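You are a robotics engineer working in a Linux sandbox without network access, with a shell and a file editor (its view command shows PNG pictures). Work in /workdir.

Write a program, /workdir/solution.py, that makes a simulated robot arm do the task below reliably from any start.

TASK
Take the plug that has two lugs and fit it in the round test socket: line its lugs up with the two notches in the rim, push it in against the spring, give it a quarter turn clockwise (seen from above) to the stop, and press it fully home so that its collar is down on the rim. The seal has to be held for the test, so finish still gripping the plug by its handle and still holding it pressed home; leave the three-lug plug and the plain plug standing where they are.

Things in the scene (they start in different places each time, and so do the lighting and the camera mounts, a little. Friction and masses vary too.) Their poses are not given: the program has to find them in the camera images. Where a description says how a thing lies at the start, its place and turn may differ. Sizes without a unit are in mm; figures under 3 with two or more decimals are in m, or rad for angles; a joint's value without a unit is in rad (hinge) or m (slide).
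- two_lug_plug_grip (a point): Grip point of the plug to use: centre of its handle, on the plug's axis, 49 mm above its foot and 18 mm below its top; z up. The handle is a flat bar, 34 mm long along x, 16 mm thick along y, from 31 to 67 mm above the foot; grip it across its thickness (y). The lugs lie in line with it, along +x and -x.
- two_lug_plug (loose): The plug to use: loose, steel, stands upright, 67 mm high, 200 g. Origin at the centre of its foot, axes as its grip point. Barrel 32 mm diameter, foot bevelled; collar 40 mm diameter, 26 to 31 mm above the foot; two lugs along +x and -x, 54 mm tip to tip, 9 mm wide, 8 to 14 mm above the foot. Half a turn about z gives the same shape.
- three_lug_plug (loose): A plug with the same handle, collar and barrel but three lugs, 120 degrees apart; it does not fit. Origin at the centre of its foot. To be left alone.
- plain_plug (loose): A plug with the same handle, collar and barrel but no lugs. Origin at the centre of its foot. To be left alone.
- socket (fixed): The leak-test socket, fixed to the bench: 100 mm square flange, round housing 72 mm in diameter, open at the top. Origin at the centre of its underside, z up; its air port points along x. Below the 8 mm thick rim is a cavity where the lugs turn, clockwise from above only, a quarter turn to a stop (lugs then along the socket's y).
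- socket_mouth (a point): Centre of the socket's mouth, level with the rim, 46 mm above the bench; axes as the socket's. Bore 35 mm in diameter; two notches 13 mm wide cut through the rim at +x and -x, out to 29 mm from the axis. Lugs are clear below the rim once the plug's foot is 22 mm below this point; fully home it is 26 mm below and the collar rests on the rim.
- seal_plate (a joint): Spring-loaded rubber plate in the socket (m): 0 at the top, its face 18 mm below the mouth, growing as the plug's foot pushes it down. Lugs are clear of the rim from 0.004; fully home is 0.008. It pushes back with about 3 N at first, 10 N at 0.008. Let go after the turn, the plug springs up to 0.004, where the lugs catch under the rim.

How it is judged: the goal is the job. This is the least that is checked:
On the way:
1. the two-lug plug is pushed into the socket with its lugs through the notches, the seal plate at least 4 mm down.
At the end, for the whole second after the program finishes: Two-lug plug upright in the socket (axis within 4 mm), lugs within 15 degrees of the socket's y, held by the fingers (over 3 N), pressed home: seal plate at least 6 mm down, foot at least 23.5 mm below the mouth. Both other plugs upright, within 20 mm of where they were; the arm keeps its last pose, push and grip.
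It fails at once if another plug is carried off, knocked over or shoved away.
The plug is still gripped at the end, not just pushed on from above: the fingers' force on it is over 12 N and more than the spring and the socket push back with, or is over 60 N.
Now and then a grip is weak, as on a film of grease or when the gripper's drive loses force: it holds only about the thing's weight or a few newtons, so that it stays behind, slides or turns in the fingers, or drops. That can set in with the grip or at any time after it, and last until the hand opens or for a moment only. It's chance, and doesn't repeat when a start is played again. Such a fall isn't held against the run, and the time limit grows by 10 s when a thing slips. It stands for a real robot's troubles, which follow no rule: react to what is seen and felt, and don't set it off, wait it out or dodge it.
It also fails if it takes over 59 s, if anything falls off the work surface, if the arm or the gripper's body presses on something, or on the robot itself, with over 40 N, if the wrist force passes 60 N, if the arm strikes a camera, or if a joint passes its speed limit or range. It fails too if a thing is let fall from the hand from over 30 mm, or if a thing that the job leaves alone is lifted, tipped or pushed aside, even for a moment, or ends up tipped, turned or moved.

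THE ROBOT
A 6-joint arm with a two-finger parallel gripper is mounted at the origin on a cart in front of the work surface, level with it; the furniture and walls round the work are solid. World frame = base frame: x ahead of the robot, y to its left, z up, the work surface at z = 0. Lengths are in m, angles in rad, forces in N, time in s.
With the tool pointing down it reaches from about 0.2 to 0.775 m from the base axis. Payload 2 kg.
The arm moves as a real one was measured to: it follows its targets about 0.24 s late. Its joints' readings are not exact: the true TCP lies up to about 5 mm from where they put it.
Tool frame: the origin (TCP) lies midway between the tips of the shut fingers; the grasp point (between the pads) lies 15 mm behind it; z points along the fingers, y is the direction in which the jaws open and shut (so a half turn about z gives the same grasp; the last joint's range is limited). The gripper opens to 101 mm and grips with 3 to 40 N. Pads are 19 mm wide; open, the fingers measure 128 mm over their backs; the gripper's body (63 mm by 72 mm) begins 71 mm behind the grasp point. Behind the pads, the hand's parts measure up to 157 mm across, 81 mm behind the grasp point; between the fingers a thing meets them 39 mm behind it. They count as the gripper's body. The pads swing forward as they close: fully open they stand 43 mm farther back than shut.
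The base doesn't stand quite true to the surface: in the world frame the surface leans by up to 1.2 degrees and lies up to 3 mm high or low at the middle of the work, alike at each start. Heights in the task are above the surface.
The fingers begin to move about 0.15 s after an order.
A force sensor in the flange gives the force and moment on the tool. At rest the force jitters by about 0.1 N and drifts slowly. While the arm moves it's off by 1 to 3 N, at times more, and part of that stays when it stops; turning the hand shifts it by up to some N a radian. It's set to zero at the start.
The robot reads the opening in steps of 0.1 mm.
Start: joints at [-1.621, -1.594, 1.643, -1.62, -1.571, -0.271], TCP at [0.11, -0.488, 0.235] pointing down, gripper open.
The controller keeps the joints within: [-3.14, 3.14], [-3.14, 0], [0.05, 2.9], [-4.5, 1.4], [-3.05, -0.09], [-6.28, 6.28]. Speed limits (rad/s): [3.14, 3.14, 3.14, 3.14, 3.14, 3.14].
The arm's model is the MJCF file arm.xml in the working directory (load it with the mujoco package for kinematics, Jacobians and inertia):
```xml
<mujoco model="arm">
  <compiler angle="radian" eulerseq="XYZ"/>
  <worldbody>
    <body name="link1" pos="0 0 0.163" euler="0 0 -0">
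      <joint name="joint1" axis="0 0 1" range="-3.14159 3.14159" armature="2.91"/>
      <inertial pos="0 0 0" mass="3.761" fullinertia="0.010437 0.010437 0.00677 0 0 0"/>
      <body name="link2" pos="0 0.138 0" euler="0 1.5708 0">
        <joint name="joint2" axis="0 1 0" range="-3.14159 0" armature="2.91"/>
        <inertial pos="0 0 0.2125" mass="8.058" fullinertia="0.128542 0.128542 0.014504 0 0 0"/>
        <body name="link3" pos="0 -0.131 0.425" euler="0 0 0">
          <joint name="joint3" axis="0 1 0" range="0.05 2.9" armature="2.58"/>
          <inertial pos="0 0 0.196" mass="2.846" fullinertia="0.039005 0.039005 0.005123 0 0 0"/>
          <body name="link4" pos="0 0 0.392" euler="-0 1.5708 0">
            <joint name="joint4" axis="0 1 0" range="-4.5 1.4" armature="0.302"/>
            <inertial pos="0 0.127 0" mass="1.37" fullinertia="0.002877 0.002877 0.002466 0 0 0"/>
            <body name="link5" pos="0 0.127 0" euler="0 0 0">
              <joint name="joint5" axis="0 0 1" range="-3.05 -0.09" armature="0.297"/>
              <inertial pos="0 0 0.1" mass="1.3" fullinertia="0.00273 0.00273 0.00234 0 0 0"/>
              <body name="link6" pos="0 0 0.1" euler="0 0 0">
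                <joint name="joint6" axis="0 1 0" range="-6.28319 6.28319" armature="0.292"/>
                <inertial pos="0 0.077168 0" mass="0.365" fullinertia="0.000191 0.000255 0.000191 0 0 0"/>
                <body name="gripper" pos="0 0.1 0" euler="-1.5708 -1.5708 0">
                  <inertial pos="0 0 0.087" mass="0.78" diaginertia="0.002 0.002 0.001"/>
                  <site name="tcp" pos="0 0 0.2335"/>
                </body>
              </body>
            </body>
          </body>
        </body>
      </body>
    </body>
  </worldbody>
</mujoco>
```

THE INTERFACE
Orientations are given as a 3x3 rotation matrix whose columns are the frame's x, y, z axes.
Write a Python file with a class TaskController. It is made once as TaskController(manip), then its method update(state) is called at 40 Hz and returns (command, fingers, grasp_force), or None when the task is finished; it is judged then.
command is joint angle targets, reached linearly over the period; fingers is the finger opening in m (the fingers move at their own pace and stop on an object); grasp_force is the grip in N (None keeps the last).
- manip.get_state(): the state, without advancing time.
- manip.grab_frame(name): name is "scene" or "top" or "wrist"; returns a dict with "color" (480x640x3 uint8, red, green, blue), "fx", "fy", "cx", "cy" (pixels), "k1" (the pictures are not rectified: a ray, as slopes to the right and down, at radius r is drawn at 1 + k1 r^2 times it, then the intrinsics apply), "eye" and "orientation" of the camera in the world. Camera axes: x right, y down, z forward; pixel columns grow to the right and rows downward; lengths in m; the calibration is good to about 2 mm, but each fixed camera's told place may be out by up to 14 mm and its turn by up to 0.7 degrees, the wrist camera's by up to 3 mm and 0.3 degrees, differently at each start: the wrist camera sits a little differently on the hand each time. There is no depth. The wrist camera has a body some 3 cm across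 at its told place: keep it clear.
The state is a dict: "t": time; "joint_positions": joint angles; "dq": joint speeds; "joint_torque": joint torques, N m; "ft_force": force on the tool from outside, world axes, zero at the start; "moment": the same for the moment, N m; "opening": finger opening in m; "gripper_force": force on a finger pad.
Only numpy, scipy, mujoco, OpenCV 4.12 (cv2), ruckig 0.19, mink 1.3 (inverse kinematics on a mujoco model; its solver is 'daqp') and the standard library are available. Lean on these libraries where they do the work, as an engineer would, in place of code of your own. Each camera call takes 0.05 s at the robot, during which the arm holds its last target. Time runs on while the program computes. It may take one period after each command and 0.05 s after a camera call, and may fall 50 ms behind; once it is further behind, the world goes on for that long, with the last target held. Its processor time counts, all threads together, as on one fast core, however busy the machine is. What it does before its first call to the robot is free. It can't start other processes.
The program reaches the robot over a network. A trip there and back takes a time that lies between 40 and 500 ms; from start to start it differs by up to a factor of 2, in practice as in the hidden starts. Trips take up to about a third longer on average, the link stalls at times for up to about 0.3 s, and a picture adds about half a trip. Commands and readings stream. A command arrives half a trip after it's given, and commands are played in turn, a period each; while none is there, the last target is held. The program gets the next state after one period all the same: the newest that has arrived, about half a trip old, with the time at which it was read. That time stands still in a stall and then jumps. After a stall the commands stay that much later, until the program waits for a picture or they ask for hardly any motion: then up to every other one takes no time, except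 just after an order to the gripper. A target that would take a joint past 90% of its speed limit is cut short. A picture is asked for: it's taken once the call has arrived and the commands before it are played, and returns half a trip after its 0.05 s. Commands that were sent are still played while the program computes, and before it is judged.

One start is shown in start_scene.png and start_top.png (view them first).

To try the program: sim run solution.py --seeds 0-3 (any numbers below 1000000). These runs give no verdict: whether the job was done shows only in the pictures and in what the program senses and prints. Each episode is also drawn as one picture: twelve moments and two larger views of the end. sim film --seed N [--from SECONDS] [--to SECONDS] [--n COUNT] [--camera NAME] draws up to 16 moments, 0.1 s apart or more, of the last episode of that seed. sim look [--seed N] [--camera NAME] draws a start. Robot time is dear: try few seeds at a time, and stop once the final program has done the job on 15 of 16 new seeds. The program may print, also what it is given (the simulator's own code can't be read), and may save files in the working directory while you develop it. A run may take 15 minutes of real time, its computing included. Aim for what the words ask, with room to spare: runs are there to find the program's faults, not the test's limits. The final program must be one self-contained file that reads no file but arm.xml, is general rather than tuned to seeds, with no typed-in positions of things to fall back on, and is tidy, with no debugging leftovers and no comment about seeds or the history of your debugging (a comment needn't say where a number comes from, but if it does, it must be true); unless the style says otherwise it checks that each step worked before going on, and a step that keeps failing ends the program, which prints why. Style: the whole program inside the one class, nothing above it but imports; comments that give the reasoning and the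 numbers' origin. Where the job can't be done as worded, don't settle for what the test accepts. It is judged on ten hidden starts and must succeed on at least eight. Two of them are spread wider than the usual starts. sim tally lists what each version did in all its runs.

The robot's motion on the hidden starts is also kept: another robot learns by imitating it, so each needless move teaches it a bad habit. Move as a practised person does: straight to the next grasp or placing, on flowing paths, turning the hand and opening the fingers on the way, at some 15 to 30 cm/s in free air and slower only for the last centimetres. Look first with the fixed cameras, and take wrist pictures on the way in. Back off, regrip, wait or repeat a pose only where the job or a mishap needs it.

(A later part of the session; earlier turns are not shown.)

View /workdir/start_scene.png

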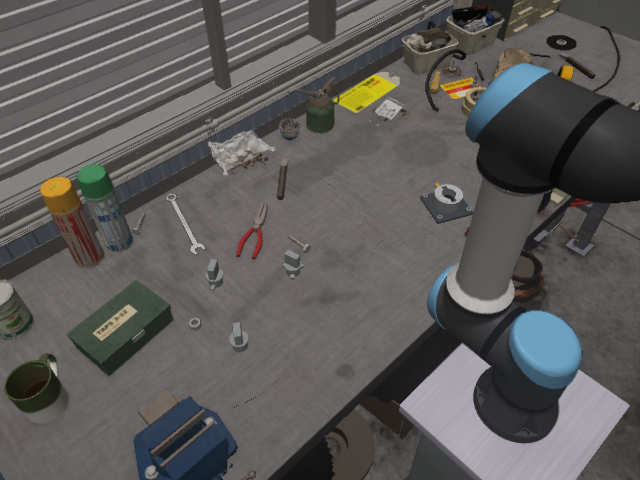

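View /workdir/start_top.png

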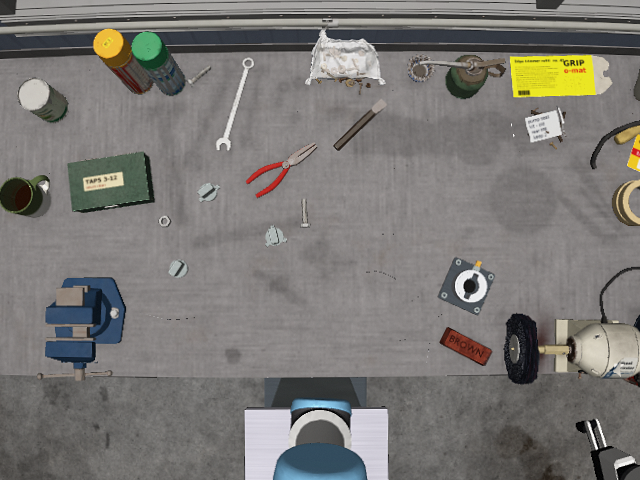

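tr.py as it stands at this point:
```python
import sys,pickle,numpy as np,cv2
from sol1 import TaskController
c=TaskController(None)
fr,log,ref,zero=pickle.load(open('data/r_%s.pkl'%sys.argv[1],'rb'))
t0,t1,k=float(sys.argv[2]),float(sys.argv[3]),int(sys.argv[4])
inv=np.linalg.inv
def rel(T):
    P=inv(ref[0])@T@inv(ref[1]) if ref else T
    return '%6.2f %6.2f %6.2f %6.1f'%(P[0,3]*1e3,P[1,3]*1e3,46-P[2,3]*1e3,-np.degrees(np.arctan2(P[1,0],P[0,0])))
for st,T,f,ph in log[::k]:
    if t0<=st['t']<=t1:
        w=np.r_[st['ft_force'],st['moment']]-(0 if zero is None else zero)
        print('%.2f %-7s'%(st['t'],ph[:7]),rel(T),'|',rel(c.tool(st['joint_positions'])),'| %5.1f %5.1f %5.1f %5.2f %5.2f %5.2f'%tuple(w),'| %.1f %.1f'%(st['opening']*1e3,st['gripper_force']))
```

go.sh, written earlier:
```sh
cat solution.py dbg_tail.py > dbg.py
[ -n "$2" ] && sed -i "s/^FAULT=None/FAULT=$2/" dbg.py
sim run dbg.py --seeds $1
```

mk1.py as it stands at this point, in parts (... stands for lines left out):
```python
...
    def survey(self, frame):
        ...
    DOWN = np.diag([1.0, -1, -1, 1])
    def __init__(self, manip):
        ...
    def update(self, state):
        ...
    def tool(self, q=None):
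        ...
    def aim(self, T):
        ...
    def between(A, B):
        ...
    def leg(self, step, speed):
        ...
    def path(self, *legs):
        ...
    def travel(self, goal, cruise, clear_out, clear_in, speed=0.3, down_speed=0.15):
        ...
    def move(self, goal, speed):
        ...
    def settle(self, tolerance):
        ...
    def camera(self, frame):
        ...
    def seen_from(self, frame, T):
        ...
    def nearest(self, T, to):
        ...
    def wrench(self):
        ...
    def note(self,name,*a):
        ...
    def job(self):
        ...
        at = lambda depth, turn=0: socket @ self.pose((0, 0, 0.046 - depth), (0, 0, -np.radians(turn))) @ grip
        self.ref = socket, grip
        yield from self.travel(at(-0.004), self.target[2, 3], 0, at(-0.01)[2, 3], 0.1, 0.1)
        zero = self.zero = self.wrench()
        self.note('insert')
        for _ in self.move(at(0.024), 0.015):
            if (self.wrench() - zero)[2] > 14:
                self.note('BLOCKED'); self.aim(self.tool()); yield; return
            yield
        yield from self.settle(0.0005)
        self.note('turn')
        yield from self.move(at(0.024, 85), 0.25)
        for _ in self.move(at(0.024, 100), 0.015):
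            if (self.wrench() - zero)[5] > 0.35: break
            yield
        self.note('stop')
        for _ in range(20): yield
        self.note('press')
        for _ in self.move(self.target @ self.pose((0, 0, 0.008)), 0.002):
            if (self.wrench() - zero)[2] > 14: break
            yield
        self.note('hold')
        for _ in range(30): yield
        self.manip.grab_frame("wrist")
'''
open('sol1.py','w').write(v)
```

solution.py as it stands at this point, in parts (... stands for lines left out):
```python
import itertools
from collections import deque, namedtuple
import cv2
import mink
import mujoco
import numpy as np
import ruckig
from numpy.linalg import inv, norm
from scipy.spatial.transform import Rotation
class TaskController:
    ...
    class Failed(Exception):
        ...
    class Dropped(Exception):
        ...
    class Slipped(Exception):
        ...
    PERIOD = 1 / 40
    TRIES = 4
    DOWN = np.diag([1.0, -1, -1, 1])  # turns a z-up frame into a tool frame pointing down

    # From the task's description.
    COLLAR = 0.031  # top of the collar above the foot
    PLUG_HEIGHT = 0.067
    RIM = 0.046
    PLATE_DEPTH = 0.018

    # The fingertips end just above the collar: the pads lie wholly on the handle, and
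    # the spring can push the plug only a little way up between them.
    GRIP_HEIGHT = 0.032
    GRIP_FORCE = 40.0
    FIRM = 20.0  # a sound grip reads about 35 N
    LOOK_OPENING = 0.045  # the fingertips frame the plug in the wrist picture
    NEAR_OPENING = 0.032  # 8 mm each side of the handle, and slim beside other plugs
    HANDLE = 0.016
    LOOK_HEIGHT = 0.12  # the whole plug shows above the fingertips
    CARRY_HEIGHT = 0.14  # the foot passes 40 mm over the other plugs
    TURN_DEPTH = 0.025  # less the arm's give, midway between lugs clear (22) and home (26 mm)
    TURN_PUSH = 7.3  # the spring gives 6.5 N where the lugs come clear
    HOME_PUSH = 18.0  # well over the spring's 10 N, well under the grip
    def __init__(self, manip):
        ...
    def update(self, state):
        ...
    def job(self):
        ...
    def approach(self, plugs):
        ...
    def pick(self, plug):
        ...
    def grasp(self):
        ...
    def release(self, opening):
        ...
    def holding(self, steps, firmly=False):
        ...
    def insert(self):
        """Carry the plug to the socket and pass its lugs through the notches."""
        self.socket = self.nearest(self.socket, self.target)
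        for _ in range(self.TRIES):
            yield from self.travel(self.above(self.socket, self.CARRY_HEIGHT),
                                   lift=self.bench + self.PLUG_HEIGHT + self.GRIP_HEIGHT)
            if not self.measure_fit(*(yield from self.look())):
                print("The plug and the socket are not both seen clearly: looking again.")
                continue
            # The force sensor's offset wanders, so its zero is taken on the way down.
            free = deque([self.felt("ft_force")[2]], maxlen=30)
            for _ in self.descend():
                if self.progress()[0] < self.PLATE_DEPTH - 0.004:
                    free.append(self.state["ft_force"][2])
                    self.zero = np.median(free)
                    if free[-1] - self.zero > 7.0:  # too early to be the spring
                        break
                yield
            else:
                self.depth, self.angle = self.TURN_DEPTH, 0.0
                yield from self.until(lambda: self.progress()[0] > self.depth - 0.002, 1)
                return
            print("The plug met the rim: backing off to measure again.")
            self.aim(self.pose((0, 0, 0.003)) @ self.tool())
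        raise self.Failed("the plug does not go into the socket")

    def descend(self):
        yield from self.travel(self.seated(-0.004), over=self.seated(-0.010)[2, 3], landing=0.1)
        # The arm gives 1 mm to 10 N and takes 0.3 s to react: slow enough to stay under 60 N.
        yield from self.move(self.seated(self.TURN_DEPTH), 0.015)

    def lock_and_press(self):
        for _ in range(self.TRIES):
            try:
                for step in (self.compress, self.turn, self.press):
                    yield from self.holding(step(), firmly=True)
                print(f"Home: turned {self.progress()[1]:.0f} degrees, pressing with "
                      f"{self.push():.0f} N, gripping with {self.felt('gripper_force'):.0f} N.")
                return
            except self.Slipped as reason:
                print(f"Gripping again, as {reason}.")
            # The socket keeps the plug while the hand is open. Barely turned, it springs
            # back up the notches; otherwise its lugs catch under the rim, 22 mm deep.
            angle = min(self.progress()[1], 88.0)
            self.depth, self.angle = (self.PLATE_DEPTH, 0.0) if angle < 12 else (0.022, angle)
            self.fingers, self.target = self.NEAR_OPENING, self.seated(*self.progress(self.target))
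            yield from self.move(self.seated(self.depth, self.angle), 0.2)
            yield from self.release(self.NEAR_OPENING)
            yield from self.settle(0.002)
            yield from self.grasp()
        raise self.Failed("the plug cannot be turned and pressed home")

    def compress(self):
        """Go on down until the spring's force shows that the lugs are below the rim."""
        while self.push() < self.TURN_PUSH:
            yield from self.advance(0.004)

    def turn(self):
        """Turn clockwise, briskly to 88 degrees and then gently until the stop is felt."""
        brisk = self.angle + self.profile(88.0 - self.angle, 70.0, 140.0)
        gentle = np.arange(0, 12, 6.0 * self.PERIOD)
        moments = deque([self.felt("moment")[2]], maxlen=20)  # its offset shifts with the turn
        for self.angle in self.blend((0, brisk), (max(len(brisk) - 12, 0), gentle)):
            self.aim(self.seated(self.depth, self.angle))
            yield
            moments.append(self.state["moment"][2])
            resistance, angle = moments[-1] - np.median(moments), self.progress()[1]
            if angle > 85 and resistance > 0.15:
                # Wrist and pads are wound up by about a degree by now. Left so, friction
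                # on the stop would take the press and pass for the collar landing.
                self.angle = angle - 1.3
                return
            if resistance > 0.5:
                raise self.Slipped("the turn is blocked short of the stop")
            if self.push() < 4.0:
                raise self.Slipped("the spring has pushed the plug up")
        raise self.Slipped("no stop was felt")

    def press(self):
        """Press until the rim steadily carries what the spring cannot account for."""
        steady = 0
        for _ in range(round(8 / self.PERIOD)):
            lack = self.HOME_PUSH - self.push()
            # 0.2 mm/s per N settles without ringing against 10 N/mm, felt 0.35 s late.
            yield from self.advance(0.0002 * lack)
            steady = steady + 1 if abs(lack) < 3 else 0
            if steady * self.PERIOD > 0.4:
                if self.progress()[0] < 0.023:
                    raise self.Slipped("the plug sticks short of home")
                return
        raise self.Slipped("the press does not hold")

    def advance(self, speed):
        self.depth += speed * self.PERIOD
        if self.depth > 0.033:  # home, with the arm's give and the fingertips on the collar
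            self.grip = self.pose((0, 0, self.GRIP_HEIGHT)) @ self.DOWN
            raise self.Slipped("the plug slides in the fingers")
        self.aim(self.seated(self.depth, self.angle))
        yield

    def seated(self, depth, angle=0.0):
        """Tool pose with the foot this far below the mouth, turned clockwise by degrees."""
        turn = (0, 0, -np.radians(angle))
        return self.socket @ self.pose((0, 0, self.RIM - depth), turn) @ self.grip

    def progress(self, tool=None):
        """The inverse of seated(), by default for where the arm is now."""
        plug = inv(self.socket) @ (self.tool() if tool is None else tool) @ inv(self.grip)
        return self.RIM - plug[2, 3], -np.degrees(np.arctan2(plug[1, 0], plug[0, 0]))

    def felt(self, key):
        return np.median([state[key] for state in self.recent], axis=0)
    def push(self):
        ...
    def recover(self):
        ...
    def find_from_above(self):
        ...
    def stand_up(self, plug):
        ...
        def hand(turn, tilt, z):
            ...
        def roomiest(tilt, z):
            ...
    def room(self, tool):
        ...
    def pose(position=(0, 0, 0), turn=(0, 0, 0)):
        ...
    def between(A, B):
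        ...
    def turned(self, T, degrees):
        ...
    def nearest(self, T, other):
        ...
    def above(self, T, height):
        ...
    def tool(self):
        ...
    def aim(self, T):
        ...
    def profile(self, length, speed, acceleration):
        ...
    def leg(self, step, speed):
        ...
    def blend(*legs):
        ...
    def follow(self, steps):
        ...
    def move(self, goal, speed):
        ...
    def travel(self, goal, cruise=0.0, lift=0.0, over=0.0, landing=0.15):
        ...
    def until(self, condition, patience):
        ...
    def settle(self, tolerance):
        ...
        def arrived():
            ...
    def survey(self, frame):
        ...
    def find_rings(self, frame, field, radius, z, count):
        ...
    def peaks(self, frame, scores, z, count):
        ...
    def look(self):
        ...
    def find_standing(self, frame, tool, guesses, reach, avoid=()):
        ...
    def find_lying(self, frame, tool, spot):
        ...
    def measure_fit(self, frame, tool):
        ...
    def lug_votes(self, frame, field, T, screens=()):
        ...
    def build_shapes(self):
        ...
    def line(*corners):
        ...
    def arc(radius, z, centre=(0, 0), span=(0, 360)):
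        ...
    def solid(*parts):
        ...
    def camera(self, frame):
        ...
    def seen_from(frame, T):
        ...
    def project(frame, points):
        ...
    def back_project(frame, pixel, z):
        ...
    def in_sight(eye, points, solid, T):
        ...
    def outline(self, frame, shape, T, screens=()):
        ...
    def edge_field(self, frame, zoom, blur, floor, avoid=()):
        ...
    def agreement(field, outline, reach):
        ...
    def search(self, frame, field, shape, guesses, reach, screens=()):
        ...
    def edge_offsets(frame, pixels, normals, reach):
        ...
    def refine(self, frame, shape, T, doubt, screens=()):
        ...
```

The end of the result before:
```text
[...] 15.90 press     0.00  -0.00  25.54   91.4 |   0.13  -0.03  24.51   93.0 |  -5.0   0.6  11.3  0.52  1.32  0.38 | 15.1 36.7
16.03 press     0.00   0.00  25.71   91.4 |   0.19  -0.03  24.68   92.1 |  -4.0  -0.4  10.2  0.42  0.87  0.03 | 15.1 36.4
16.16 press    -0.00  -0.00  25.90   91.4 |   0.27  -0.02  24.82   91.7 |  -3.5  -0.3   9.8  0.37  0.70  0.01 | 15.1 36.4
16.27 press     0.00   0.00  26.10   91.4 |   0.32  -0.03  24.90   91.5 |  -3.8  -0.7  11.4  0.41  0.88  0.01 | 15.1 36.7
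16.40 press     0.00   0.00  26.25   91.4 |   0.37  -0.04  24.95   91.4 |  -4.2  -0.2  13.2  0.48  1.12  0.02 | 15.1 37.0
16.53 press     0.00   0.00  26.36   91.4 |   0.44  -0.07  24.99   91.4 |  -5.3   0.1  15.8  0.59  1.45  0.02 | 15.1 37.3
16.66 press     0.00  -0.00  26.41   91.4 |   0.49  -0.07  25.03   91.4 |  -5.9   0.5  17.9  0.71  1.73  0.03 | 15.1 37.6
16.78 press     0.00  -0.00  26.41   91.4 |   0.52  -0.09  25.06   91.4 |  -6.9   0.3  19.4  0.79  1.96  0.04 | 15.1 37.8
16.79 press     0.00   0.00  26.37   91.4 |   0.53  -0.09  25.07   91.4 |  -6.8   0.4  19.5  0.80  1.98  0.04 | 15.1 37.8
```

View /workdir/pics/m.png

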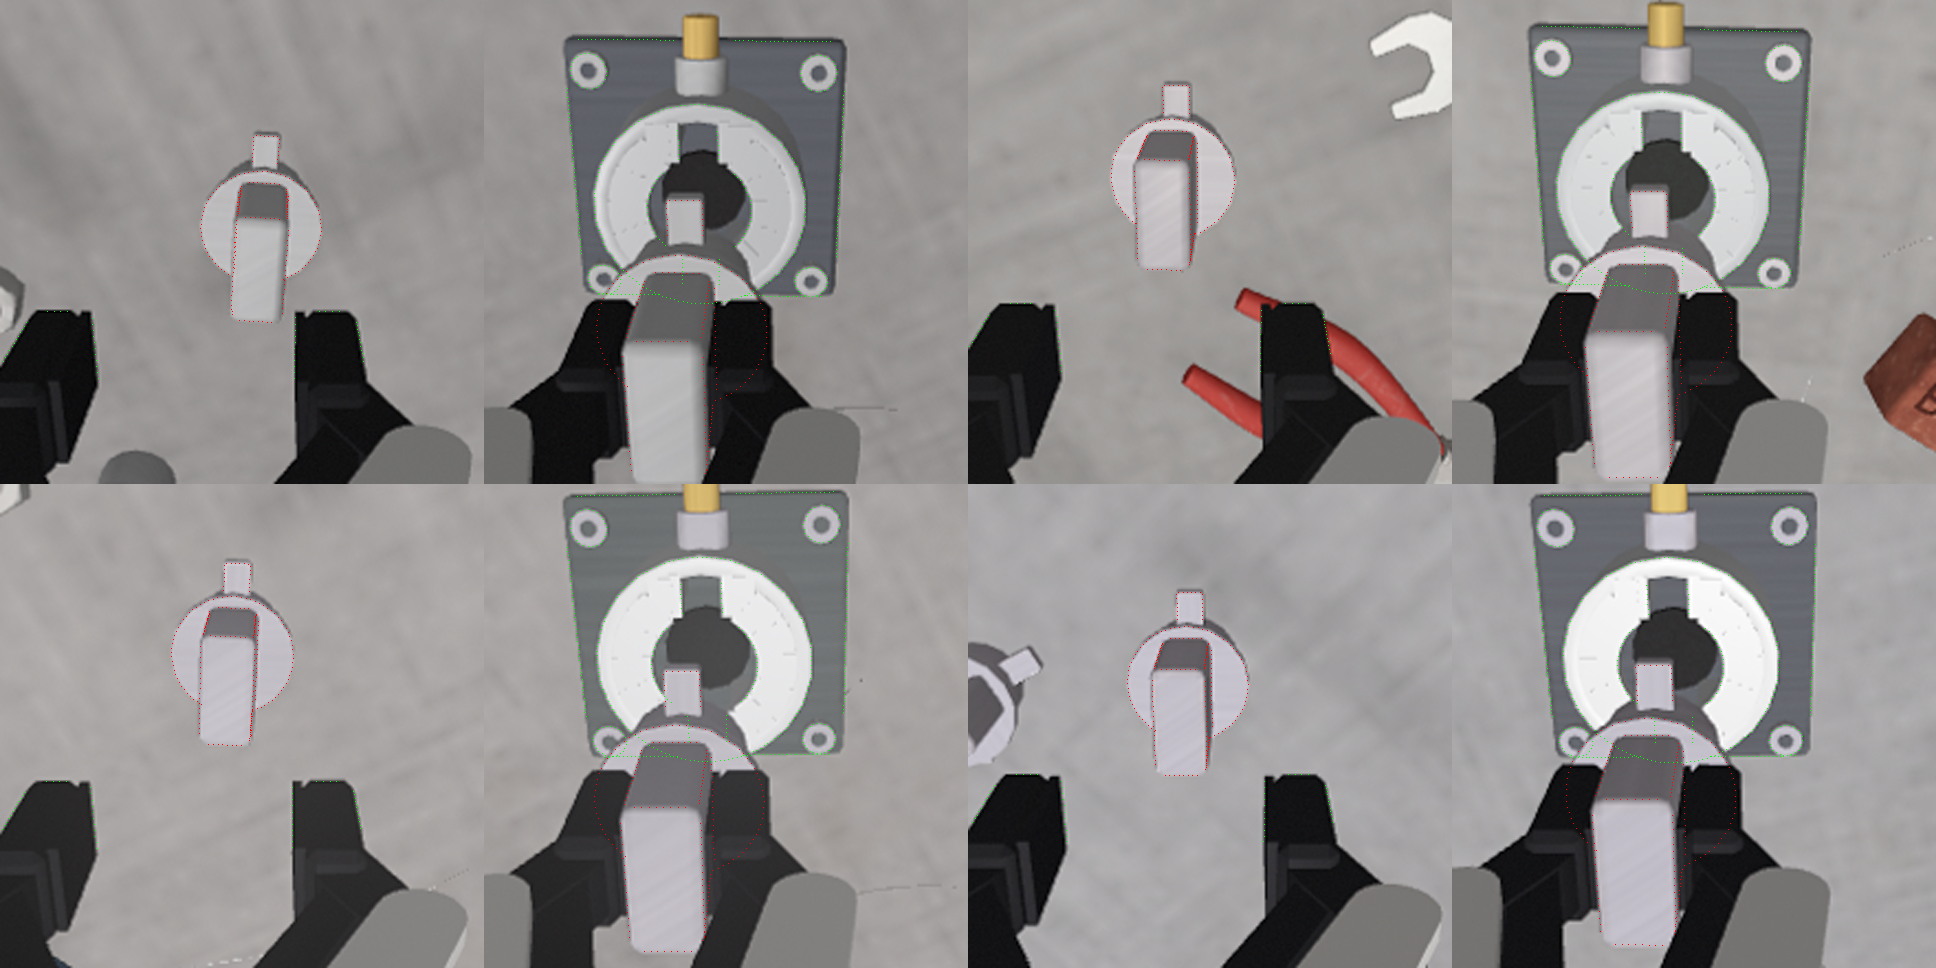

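```bash
cd /workdir; cat > ed.py <<'E'
def sub(a,b,new):
    s=open('solution.py').read(); i=s.index(a); j=s.index(b,i); open('solution.py','w').write(s[:i]+new+s[j:])
def rep(a,new):
    s=open('solution.py').read(); assert s.count(a)==1,(a,s.count(a)); open('solution.py','w').write(s.replace(a,new))
E
python - <<'E'
from ed import *
sub("            # The force sensor's offset wanders","    def lock_and_press",'''            if (yield from self.descend()):
                return
            print("The plug met something hard: backing off to measure again.")
            self.aim(self.pose((0, 0, 0.003)) @ self.tool())
        raise self.Failed("the plug does not go into the socket")

    def descend(self):
        """Lower the plug on to the spring; False if it meets something hard instead."""
        brisk = self.travel(self.seated(-0.003), over=self.seated(-0.010)[2, 3], landing=0.1)
        # Contact is felt about 0.5 s after it is ordered. At this speed the orders are
        # then 6 mm ahead, still within the spring's 8 mm of travel.
        gentle = self.move(self.seated(self.TURN_DEPTH), 0.012)
        # The force sensor's offset wanders, so its zero is taken on the way down.
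        free = deque([self.felt("ft_force")[2]], maxlen=40)
        self.depth, self.angle = self.TURN_DEPTH, 0.0
        for _ in itertools.chain(brisk, gentle):
            free.append(self.state["ft_force"][2])
            self.zero, depth = np.median(free), self.progress()[0]
            if self.push() > 2.2 and -0.006 < depth < self.PLATE_DEPTH:
                self.depth = depth + 0.0065  # early: the plug may have slid down the pads
                self.aim(self.seated(self.depth))
                break
            yield

        def hard():
            return self.push() > 12 and self.progress()[0] < self.depth - 0.003
        yield from self.until(lambda: hard() or self.progress()[0] > self.depth - 0.002, 1.5)
        return not hard()

''')
sub("            # The socket keeps the plug while","    def turn(self)",'''            self.aim(self.tool())
            yield from self.release(self.NEAR_OPENING)
            # The socket keeps the plug while the hand is open. Barely turned, it springs
            # back up the notches; otherwise its lugs catch under the rim, 22 mm deep.
            angle = min(self.progress(self.target)[1], 88.0)
            self.depth, self.angle = (self.PLATE_DEPTH, 0.0) if angle < 12 else (0.022, angle)
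            self.grip = self.above(np.eye(4), self.GRIP_HEIGHT)
            yield from self.move(self.seated(self.depth, self.angle), 0.1)
            yield from self.settle(0.002)
            yield from self.grasp()
        raise self.Failed("the plug cannot be turned and pressed home")

    def compress(self):
        """Go on down until the spring's force shows that the lugs are below the rim."""
        while self.push() < self.TURN_PUSH:
            yield from self.sink_to(self.depth + 0.003 * self.PERIOD)
        # The spring gauges the true depth, which shows a slide since the last picture.
        slide = np.interp(self.push(), *self.SPRING) - self.progress()[0]
        if slide > 0.0025:
            self.grip, self.depth = self.pose((0, 0, slide)) @ self.grip, self.depth + slide

''')
sub("    def press(self)","    def seated",'''    def press(self):
        """Press until the rim steadily carries what the spring cannot account for."""
        # The arm gives 0.04 to 0.08 mm per N, depending on its reach; the spring has just
        # shown how much. Leading the arm by the give that belongs to the wanted push lands
        # the collar without overshoot, where feedback on the late force readings would ring.
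        depth = self.progress()[0]
        give = np.clip((self.depth - depth) / self.push(), 0.00004, 0.00008)
        lead, steady = give * self.HOME_PUSH, 0
        halfway = depth + (self.SPRING[1][1] - np.interp(self.push(), *self.SPRING)) / 2
        for time in np.arange(0, 8, self.PERIOD):
            lack = self.HOME_PUSH - self.push()
            if time > 1.5:
                lead += 0.6 * give * lack * self.PERIOD
            yield from self.sink_to(max(self.progress()[0], halfway) + lead)
            steady = steady + 1 if abs(lack) < 3 else 0
            if steady * self.PERIOD > 0.4 and time > 1.0:
                if self.progress()[0] < 0.023:
                    raise self.Slipped("the plug sticks short of home")
                return
        raise self.Slipped("the press does not hold")

    def sink_to(self, depth):
        if depth > 0.033:  # past home, even with the arm's give and the fingertips on the collar
            raise self.Slipped("the plug slides in the fingers")
        self.depth = depth
        self.aim(self.seated(depth, self.angle))
        yield

''')
rep("    PLATE_DEPTH = 0.018\n","    PLATE_DEPTH = 0.018\n    SPRING = (3.0, 10.0), (PLATE_DEPTH, 0.026)  # its forces, at these depths of the foot\n")
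rep("np.arange(0, 12, 6.0 * self.PERIOD)","np.arange(0, 11, 4.5 * self.PERIOD)")
rep("len(brisk) - 12","len(brisk) - 20")
E
sh go.sh 6 "('weak','turn',30)"; sh go.sh 7 "('weak','insert',40)"; sh go.sh 8 "('drop','insert',45)"
```

```text
seed 6: ran (23.49 s, 0.35 s of it while the program computed)
  peaks (forces smoothed over 0.04 s; joint_speed as a share of its limit): {'wrist_N': 22.36, 'joint_speed': 0.42}
  printed:
      4.1 fingertip_shape [-0.1, 1.3, -1.1, -0.1, 0.1, 0.0] 1.00
      4.1 plug_shape [555.0, 71.3, 3.4, -17.2, -0.1, -0.0] 0.98
      votes [8.8 0.3 0. ]
      8.1 plug_shape [1.2, -0.1, -30.0, -0.1, -0.1, 0.3] 0.96
      8.1 plug_shape [0.6, 0.0, -32.0, -0.0, -0.2, -0.1] 0.86
      8.1 socket_shape [578.6, -138.6, 5.4, -9.0, -0.5, -0.4] 0.97
    Gripping again, as the grip has gone slack.
    Home: turned 91 degrees, pressing with 20 N, gripping with 35 N.
    approach@0.0 pick@4.1 grasp@5.7 insert@6.2 descend@8.1 compress@11.9 turn@12.1 release@12.9 grasp@14.3 compress@14.9 turn@16.1 press@18.9
    contact at 22.4 end depth 25.3 cmd 26.6; turn push 7.6..9.9; end Mz rel -0.29
    data/r_99107.pkl
seed 6 drawn, picture: /workdir/pics/film_11_6.png
1 run
seed 7: ran (22.24 s, 0.24 s of it while the program computed)
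  peaks (forces smoothed over 0.04 s; joint_speed as a share of its limit): {'wrist_N': 16.78, 'joint_speed': 0.39}
  printed:
      4.0 fingertip_shape [-0.4, -0.3, 0.1, -0.1, 0.1, 0.0] 1.00
      4.0 plug_shape [518.9, 99.4, 2.9, 26.5, -0.2, -0.1] 0.96
      votes [ 7.9 -1.7  0. ]
      8.0 plug_shape [0.6, -0.1, -41.1, -0.1, -0.1, 1.0] 0.90
      8.0 socket_shape [534.5, -27.7, 3.9, -19.1, -0.5, -0.1] 1.00
    Gripping again, as the grip has gone slack.
    Home: turned 92 degrees, pressing with 17 N, gripping with 38 N.
    approach@0.0 pick@4.0 grasp@5.7 insert@6.2 descend@8.0 release@11.6 grasp@12.8 compress@13.3 turn@15.6 press@18.5
    contact at 7.6 end depth 25.8 cmd 26.8; turn push 7.5..9.6; end Mz rel -0.06
    data/r_85220.pkl
seed 7 drawn, picture: /workdir/pics/film_12_7.png
1 run
seed 8: stopped at 59.00 s: out of time (59.0 s, 5.33 s of it while the program computed)
  peaks (forces smoothed over 0.04 s; joint_speed as a share of its limit): {'wrist_N': 10.69, 'joint_speed': 0.47}
  printed:
      4.3 fingertip_shape [-0.8, -0.5, 0.2, -0.0, 0.1, 0.0] 1.00
      4.3 plug_shape [493.3, 118.5, 2.4, 65.1, -0.2, -0.2] 0.95
      votes [ 8.6 -0.1  0. ]
    The plug is not in the fingers: looking for it.
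      9.7 plug_shape [450.8, -132.9, 30.4, 17.4, -0.1, -0.0] 0.34
      votes [ -8.7 -13.9   0. ]
      9.7 lying_shape [379.6, -157.6, 17.5, 116.6, 42.2, 91.9] 0.42
      9.7 lying_shape [390.5, -147.7, 31.5, 63.2, 49.0, 95.4] 0.36
      9.7 lying_shape [384.6, -151.3, 31.7, 95.7, 39.8, 101.2] 0.34
      16.9 plug_shape [384.8, -44.0, 6.8, -166.2, -0.0, 0.1] 0.45
      votes [-17.4 -17.    0. ]
      16.9 lying_shape [427.8, -23.0, 24.7, -64.8, 14.4, -92.7] 0.54
      16.9 lying_shape [427.2, -23.2, 25.5, -112.5, 14.5, -93.2] 0.64
      16.9 lying_shape [427.9, -20.5, 19.0, -101.6, 16.1, -97.1] 0.66
      28.2 plug_shape [398.8, -47.9, 3.9, -46.4, 0.0, -0.0] 0.44
      votes [ -9.  -13.5   0. ]
      28.2 lying_shape [396.0, -30.0, 35.5, -56.3, -55.1, -81.7] 0.33
      28.2 lying_shape [374.4, -30.9, 43.3, 44.1, -35.0, 89.6] 0.36
      28.2 lying_shape [360.3, 19.0, 40.7, 112.4, 50.5, 114.0] 0.42
      35.6 plug_shape [386.7, -14.8, -12.9, -142.9, 0.0, -0.0] 0.36
      votes [-15.4 -16.7   0. ]
      35.6 lying_shape [415.8, -57.8, 23.7, -60.2, -56.0, -80.2] 0.71
      35.6 lying_shape [414.7, -55.9, 19.4, -125.7, -56.7, -76.1] 0.76
      35.6 lying_shape [361.4, 21.9, 36.4, 116.7, 52.5, 114.0] 0.43
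      46.3 plug_shape [397.4, -30.0, 1.6, 36.3, -0.2, -0.1] 0.96
      votes [13.7 -3.7  0. ]
      51.4 plug_shape [1.1, -0.4, -30.2, -0.1, -0.3, 0.9] 0.84
      51.4 plug_shape [0.9, -0.2, -32.0, -0.1, -0.4, 0.2] 0.81
      51.4 socket_shape [423.5, -189.3, 3.7, 19.3, -0.6, -0.8] 0.96
seed 8 drawn, picture: /workdir/pics/film_13_8.png
1 run
```

View /workdir/pics/film_13_8.png

```bash
cd /workdir; sim film --seed 8 --from 7.4 --to 10 --n 8 --camera scene; sim film --seed 8 --from 10 --to 47 --n 16 --camera wrist;  python tr.py 85220 10 15.8 6
```

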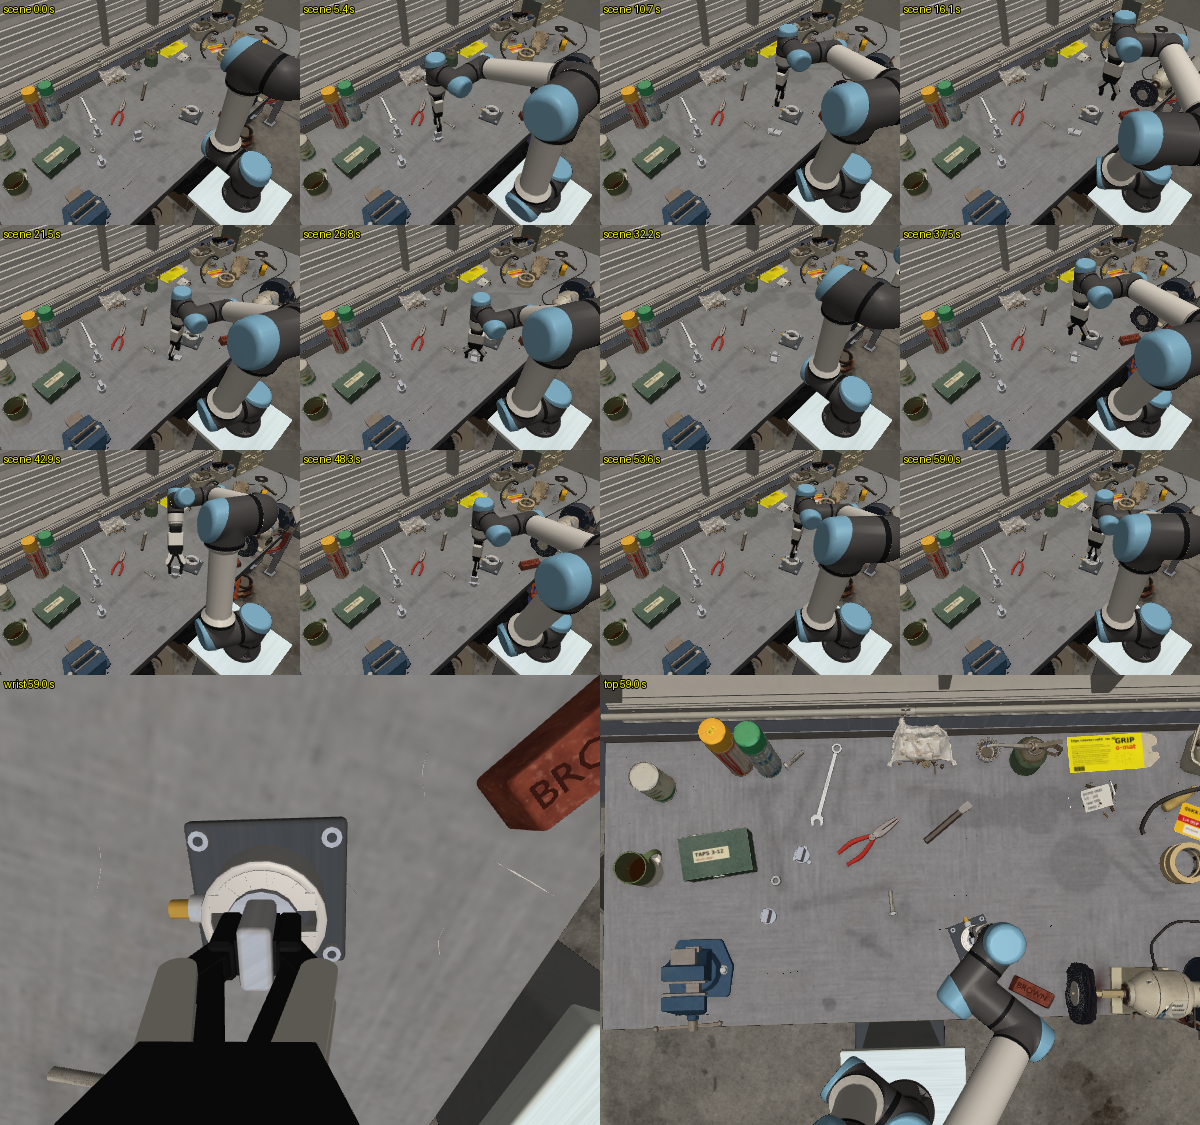

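```text
picture: /workdir/pics/part_0_8.png
picture: /workdir/pics/part_1_8.png
10.12 descend  -0.79   0.10   0.59   -0.1 |  -0.96   0.09  -4.31   -0.1 |  -2.7   2.2   0.2  0.07  0.10  0.03 | 15.9 3.0
10.28 descend  -0.79   0.10   2.39   -0.1 |  -0.96   0.09  -2.50   -0.1 |  -2.7   2.0  -0.3  0.07  0.09  0.04 | 15.9 3.0
10.43 descend  -0.79   0.10   4.19   -0.1 |  -0.96   0.09  -0.70   -0.1 |  -2.7   1.8  -0.1  0.07  0.10  0.04 | 15.9 3.0
10.57 descend  -0.79   0.10   5.99   -0.1 |  -0.96   0.10   1.10   -0.1 |  -2.9   1.8  -0.0  0.07  0.10  0.05 | 15.9 3.0
10.72 descend  -0.79   0.10   7.79   -0.1 |  -0.97   0.10   2.90   -0.1 |  -3.0   1.6   0.2  0.07  0.10  0.03 | 15.9 3.0
10.84 descend  -0.79   0.10   9.59   -0.1 |  -0.97   0.10   4.30   -0.1 |  -3.0   1.8   0.3  0.07  0.10  0.03 | 15.9 3.0
11.03 descend  -0.79   0.10  11.39   -0.1 |  -0.97   0.10   6.50   -0.1 |  -2.2   2.2  -0.2  0.07  0.08  0.04 | 15.9 3.0
11.18 descend  -0.79   0.10  14.58   -0.1 |  -0.79   0.10   8.08   -0.1 |  -3.0   1.9   3.9  0.10  0.31  0.03 | 15.9 3.0
11.32 descend  -0.79   0.10  14.58   -0.1 |  -0.64   0.10   9.73   -0.1 |  -2.9   1.4   5.2  0.08  0.23  0.02 | 15.9 3.0
11.37 descend  -0.79   0.10  14.58   -0.1 |  -0.60   0.10  10.19   -0.1 |  -2.8   1.4   5.3  0.06  0.21  0.02 | 15.9 3.0
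11.61 release  -0.39   0.10  13.09   -0.1 |  -0.39   0.10  13.09   -0.1 |  -2.5   0.8   7.9  0.02  0.16  0.02 | 15.9 3.0
11.77 release  -0.39   0.10  13.09   -0.1 |  -0.32   0.09  13.76   -0.1 |  -2.5   0.8   8.3  0.02  0.15  0.03 | 15.9 4.2
11.93 release  -0.39   0.10  13.09   -0.1 |  -0.28   0.08  13.92   -0.1 |  -2.4   1.2   8.6  0.00  0.17  0.03 | 14.6 43.9
12.07 release  -0.39   0.10  13.09   -0.1 |  -0.45   0.10  13.58   -0.1 |  -2.4   1.1   2.0  0.06  0.10  0.02 | 21.7 0.0
12.22 release  -0.25   0.06  14.82   -0.1 |  -0.45   0.10  13.31   -0.1 |  -2.0   1.2   2.0  0.05  0.07  0.03 | 32.0 0.0
12.38 release  -0.00   0.00  17.99   -0.0 |  -0.41   0.10  13.16   -0.1 |  -2.3   1.4   2.0  0.05  0.09  0.03 | 32.0 0.0
12.53 release  -0.00  -0.00  18.00    0.0 |  -0.42   0.10  13.26   -0.1 |  -2.5   1.3   2.0  0.06  0.10  0.03 | 32.0 0.0
12.68 release  -0.00  -0.00  18.00    0.0 |  -0.22   0.07  15.10   -0.1 |  -2.1   2.3   2.2  0.06  0.06  0.04 | 32.0 0.0
12.82 grasp    -0.00  -0.00  18.00    0.0 |  -0.08   0.02  16.98   -0.0 |  -2.6   1.9   2.2  0.06  0.05  0.04 | 32.0 0.0
12.97 grasp    -0.00  -0.00  18.00    0.0 |  -0.03   0.00  17.69   -0.0 |  -2.7   2.1   2.2  0.06  0.05  0.04 | 32.0 0.0
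13.11 grasp    -0.00  -0.00  18.00    0.0 |   0.00  -0.00  17.89   -0.0 |  -2.8   2.0   2.3  0.06  0.05  0.04 | 27.9 0.0
13.28 grasp    -0.00  -0.00  18.00    0.0 |   0.03   0.05  17.92   -0.0 |  -2.9   2.3   3.4  0.21  0.14  0.05 | 15.1 35.8
13.42 compres  -0.00   0.00  18.45   -0.0 |   0.03   0.05  17.93   -0.0 |  -3.0   2.2   3.3  0.21  0.15  0.04 | 15.1 35.8
13.57 compres  -0.00   0.00  18.90   -0.0 |   0.03   0.05  17.94   -0.0 |  -2.8   2.2   3.4  0.21  0.15  0.04 | 15.1 35.8
13.72 compres  -0.00   0.00  19.35   -0.0 |   0.03   0.05  18.13   -0.0 |  -3.2   2.2   3.4  0.20  0.18  0.04 | 15.1 35.8
13.88 compres  -0.00   0.00  19.80   -0.0 |   0.04   0.05  18.48   -0.0 |  -3.2   2.2   3.9  0.21  0.20  0.05 | 15.1 35.8
14.01 compres  -0.00   0.00  20.25   -0.0 |   0.05   0.05  18.84   -0.0 |  -3.2   2.3   4.0  0.22  0.23  0.04 | 15.1 35.8
14.18 compres  -0.00   0.00  20.70   -0.0 |   0.06   0.05  19.31   -0.0 |  -3.3   1.9   4.4  0.22  0.28  0.03 | 15.1 35.9
14.30 compres  -0.00   0.00  21.15   -0.0 |   0.07   0.05  19.66   -0.0 |  -3.6   2.0   4.7  0.23  0.31  0.04 | 15.1 35.9
14.47 compres  -0.00   0.00  21.60   -0.0 |   0.08   0.05  20.13   -0.0 |  -3.6   1.9   5.1  0.24  0.35  0.04 | 15.1 36.0
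14.62 compres  -0.00   0.00  22.05   -0.0 |   0.09   0.05  20.59   -0.0 |  -3.8   2.0   5.3  0.25  0.40  0.03 | 15.1 36.1
14.77 compres  -0.00   0.00  22.50   -0.0 |   0.11   0.05  20.99   -0.0 |  -3.8   1.9   5.6  0.25  0.44  0.04 | 15.1 36.1
14.93 compres  -0.00   0.00  22.95   -0.0 |   0.12   0.05  21.45   -0.0 |  -4.0   2.0   6.0  0.26  0.48  0.03 | 15.1 36.2
15.08 compres  -0.00   0.00  23.40   -0.0 |   0.13   0.05  21.89   -0.0 |  -3.9   1.9   6.7  0.27  0.52  0.04 | 15.1 36.2
15.20 compres  -0.00   0.00  23.85   -0.0 |   0.14   0.06  22.23   -0.0 |  -3.8   2.0   6.6  0.28  0.54  0.03 | 15.1 36.3
15.38 compres  -0.00   0.00  24.30   -0.0 |   0.14   0.06  22.74   -0.0 |  -4.4   1.9   7.1  0.29  0.60  0.03 | 15.1 36.3
15.53 compres  -0.00   0.00  24.75   -0.0 |   0.16   0.06  23.14   -0.0 |  -4.6   2.2   7.4  0.31  0.63  0.04 | 15.1 36.4
15.67 turn     -0.00   0.00  24.82    0.3 |   0.17   0.07  23.53   -0.0 |  -4.6   1.9   7.9  0.32  0.67  0.04 | 15.1 36.4
```

View /workdir/pics/part_1_8.png

View /workdir/pics/part_0_8.png

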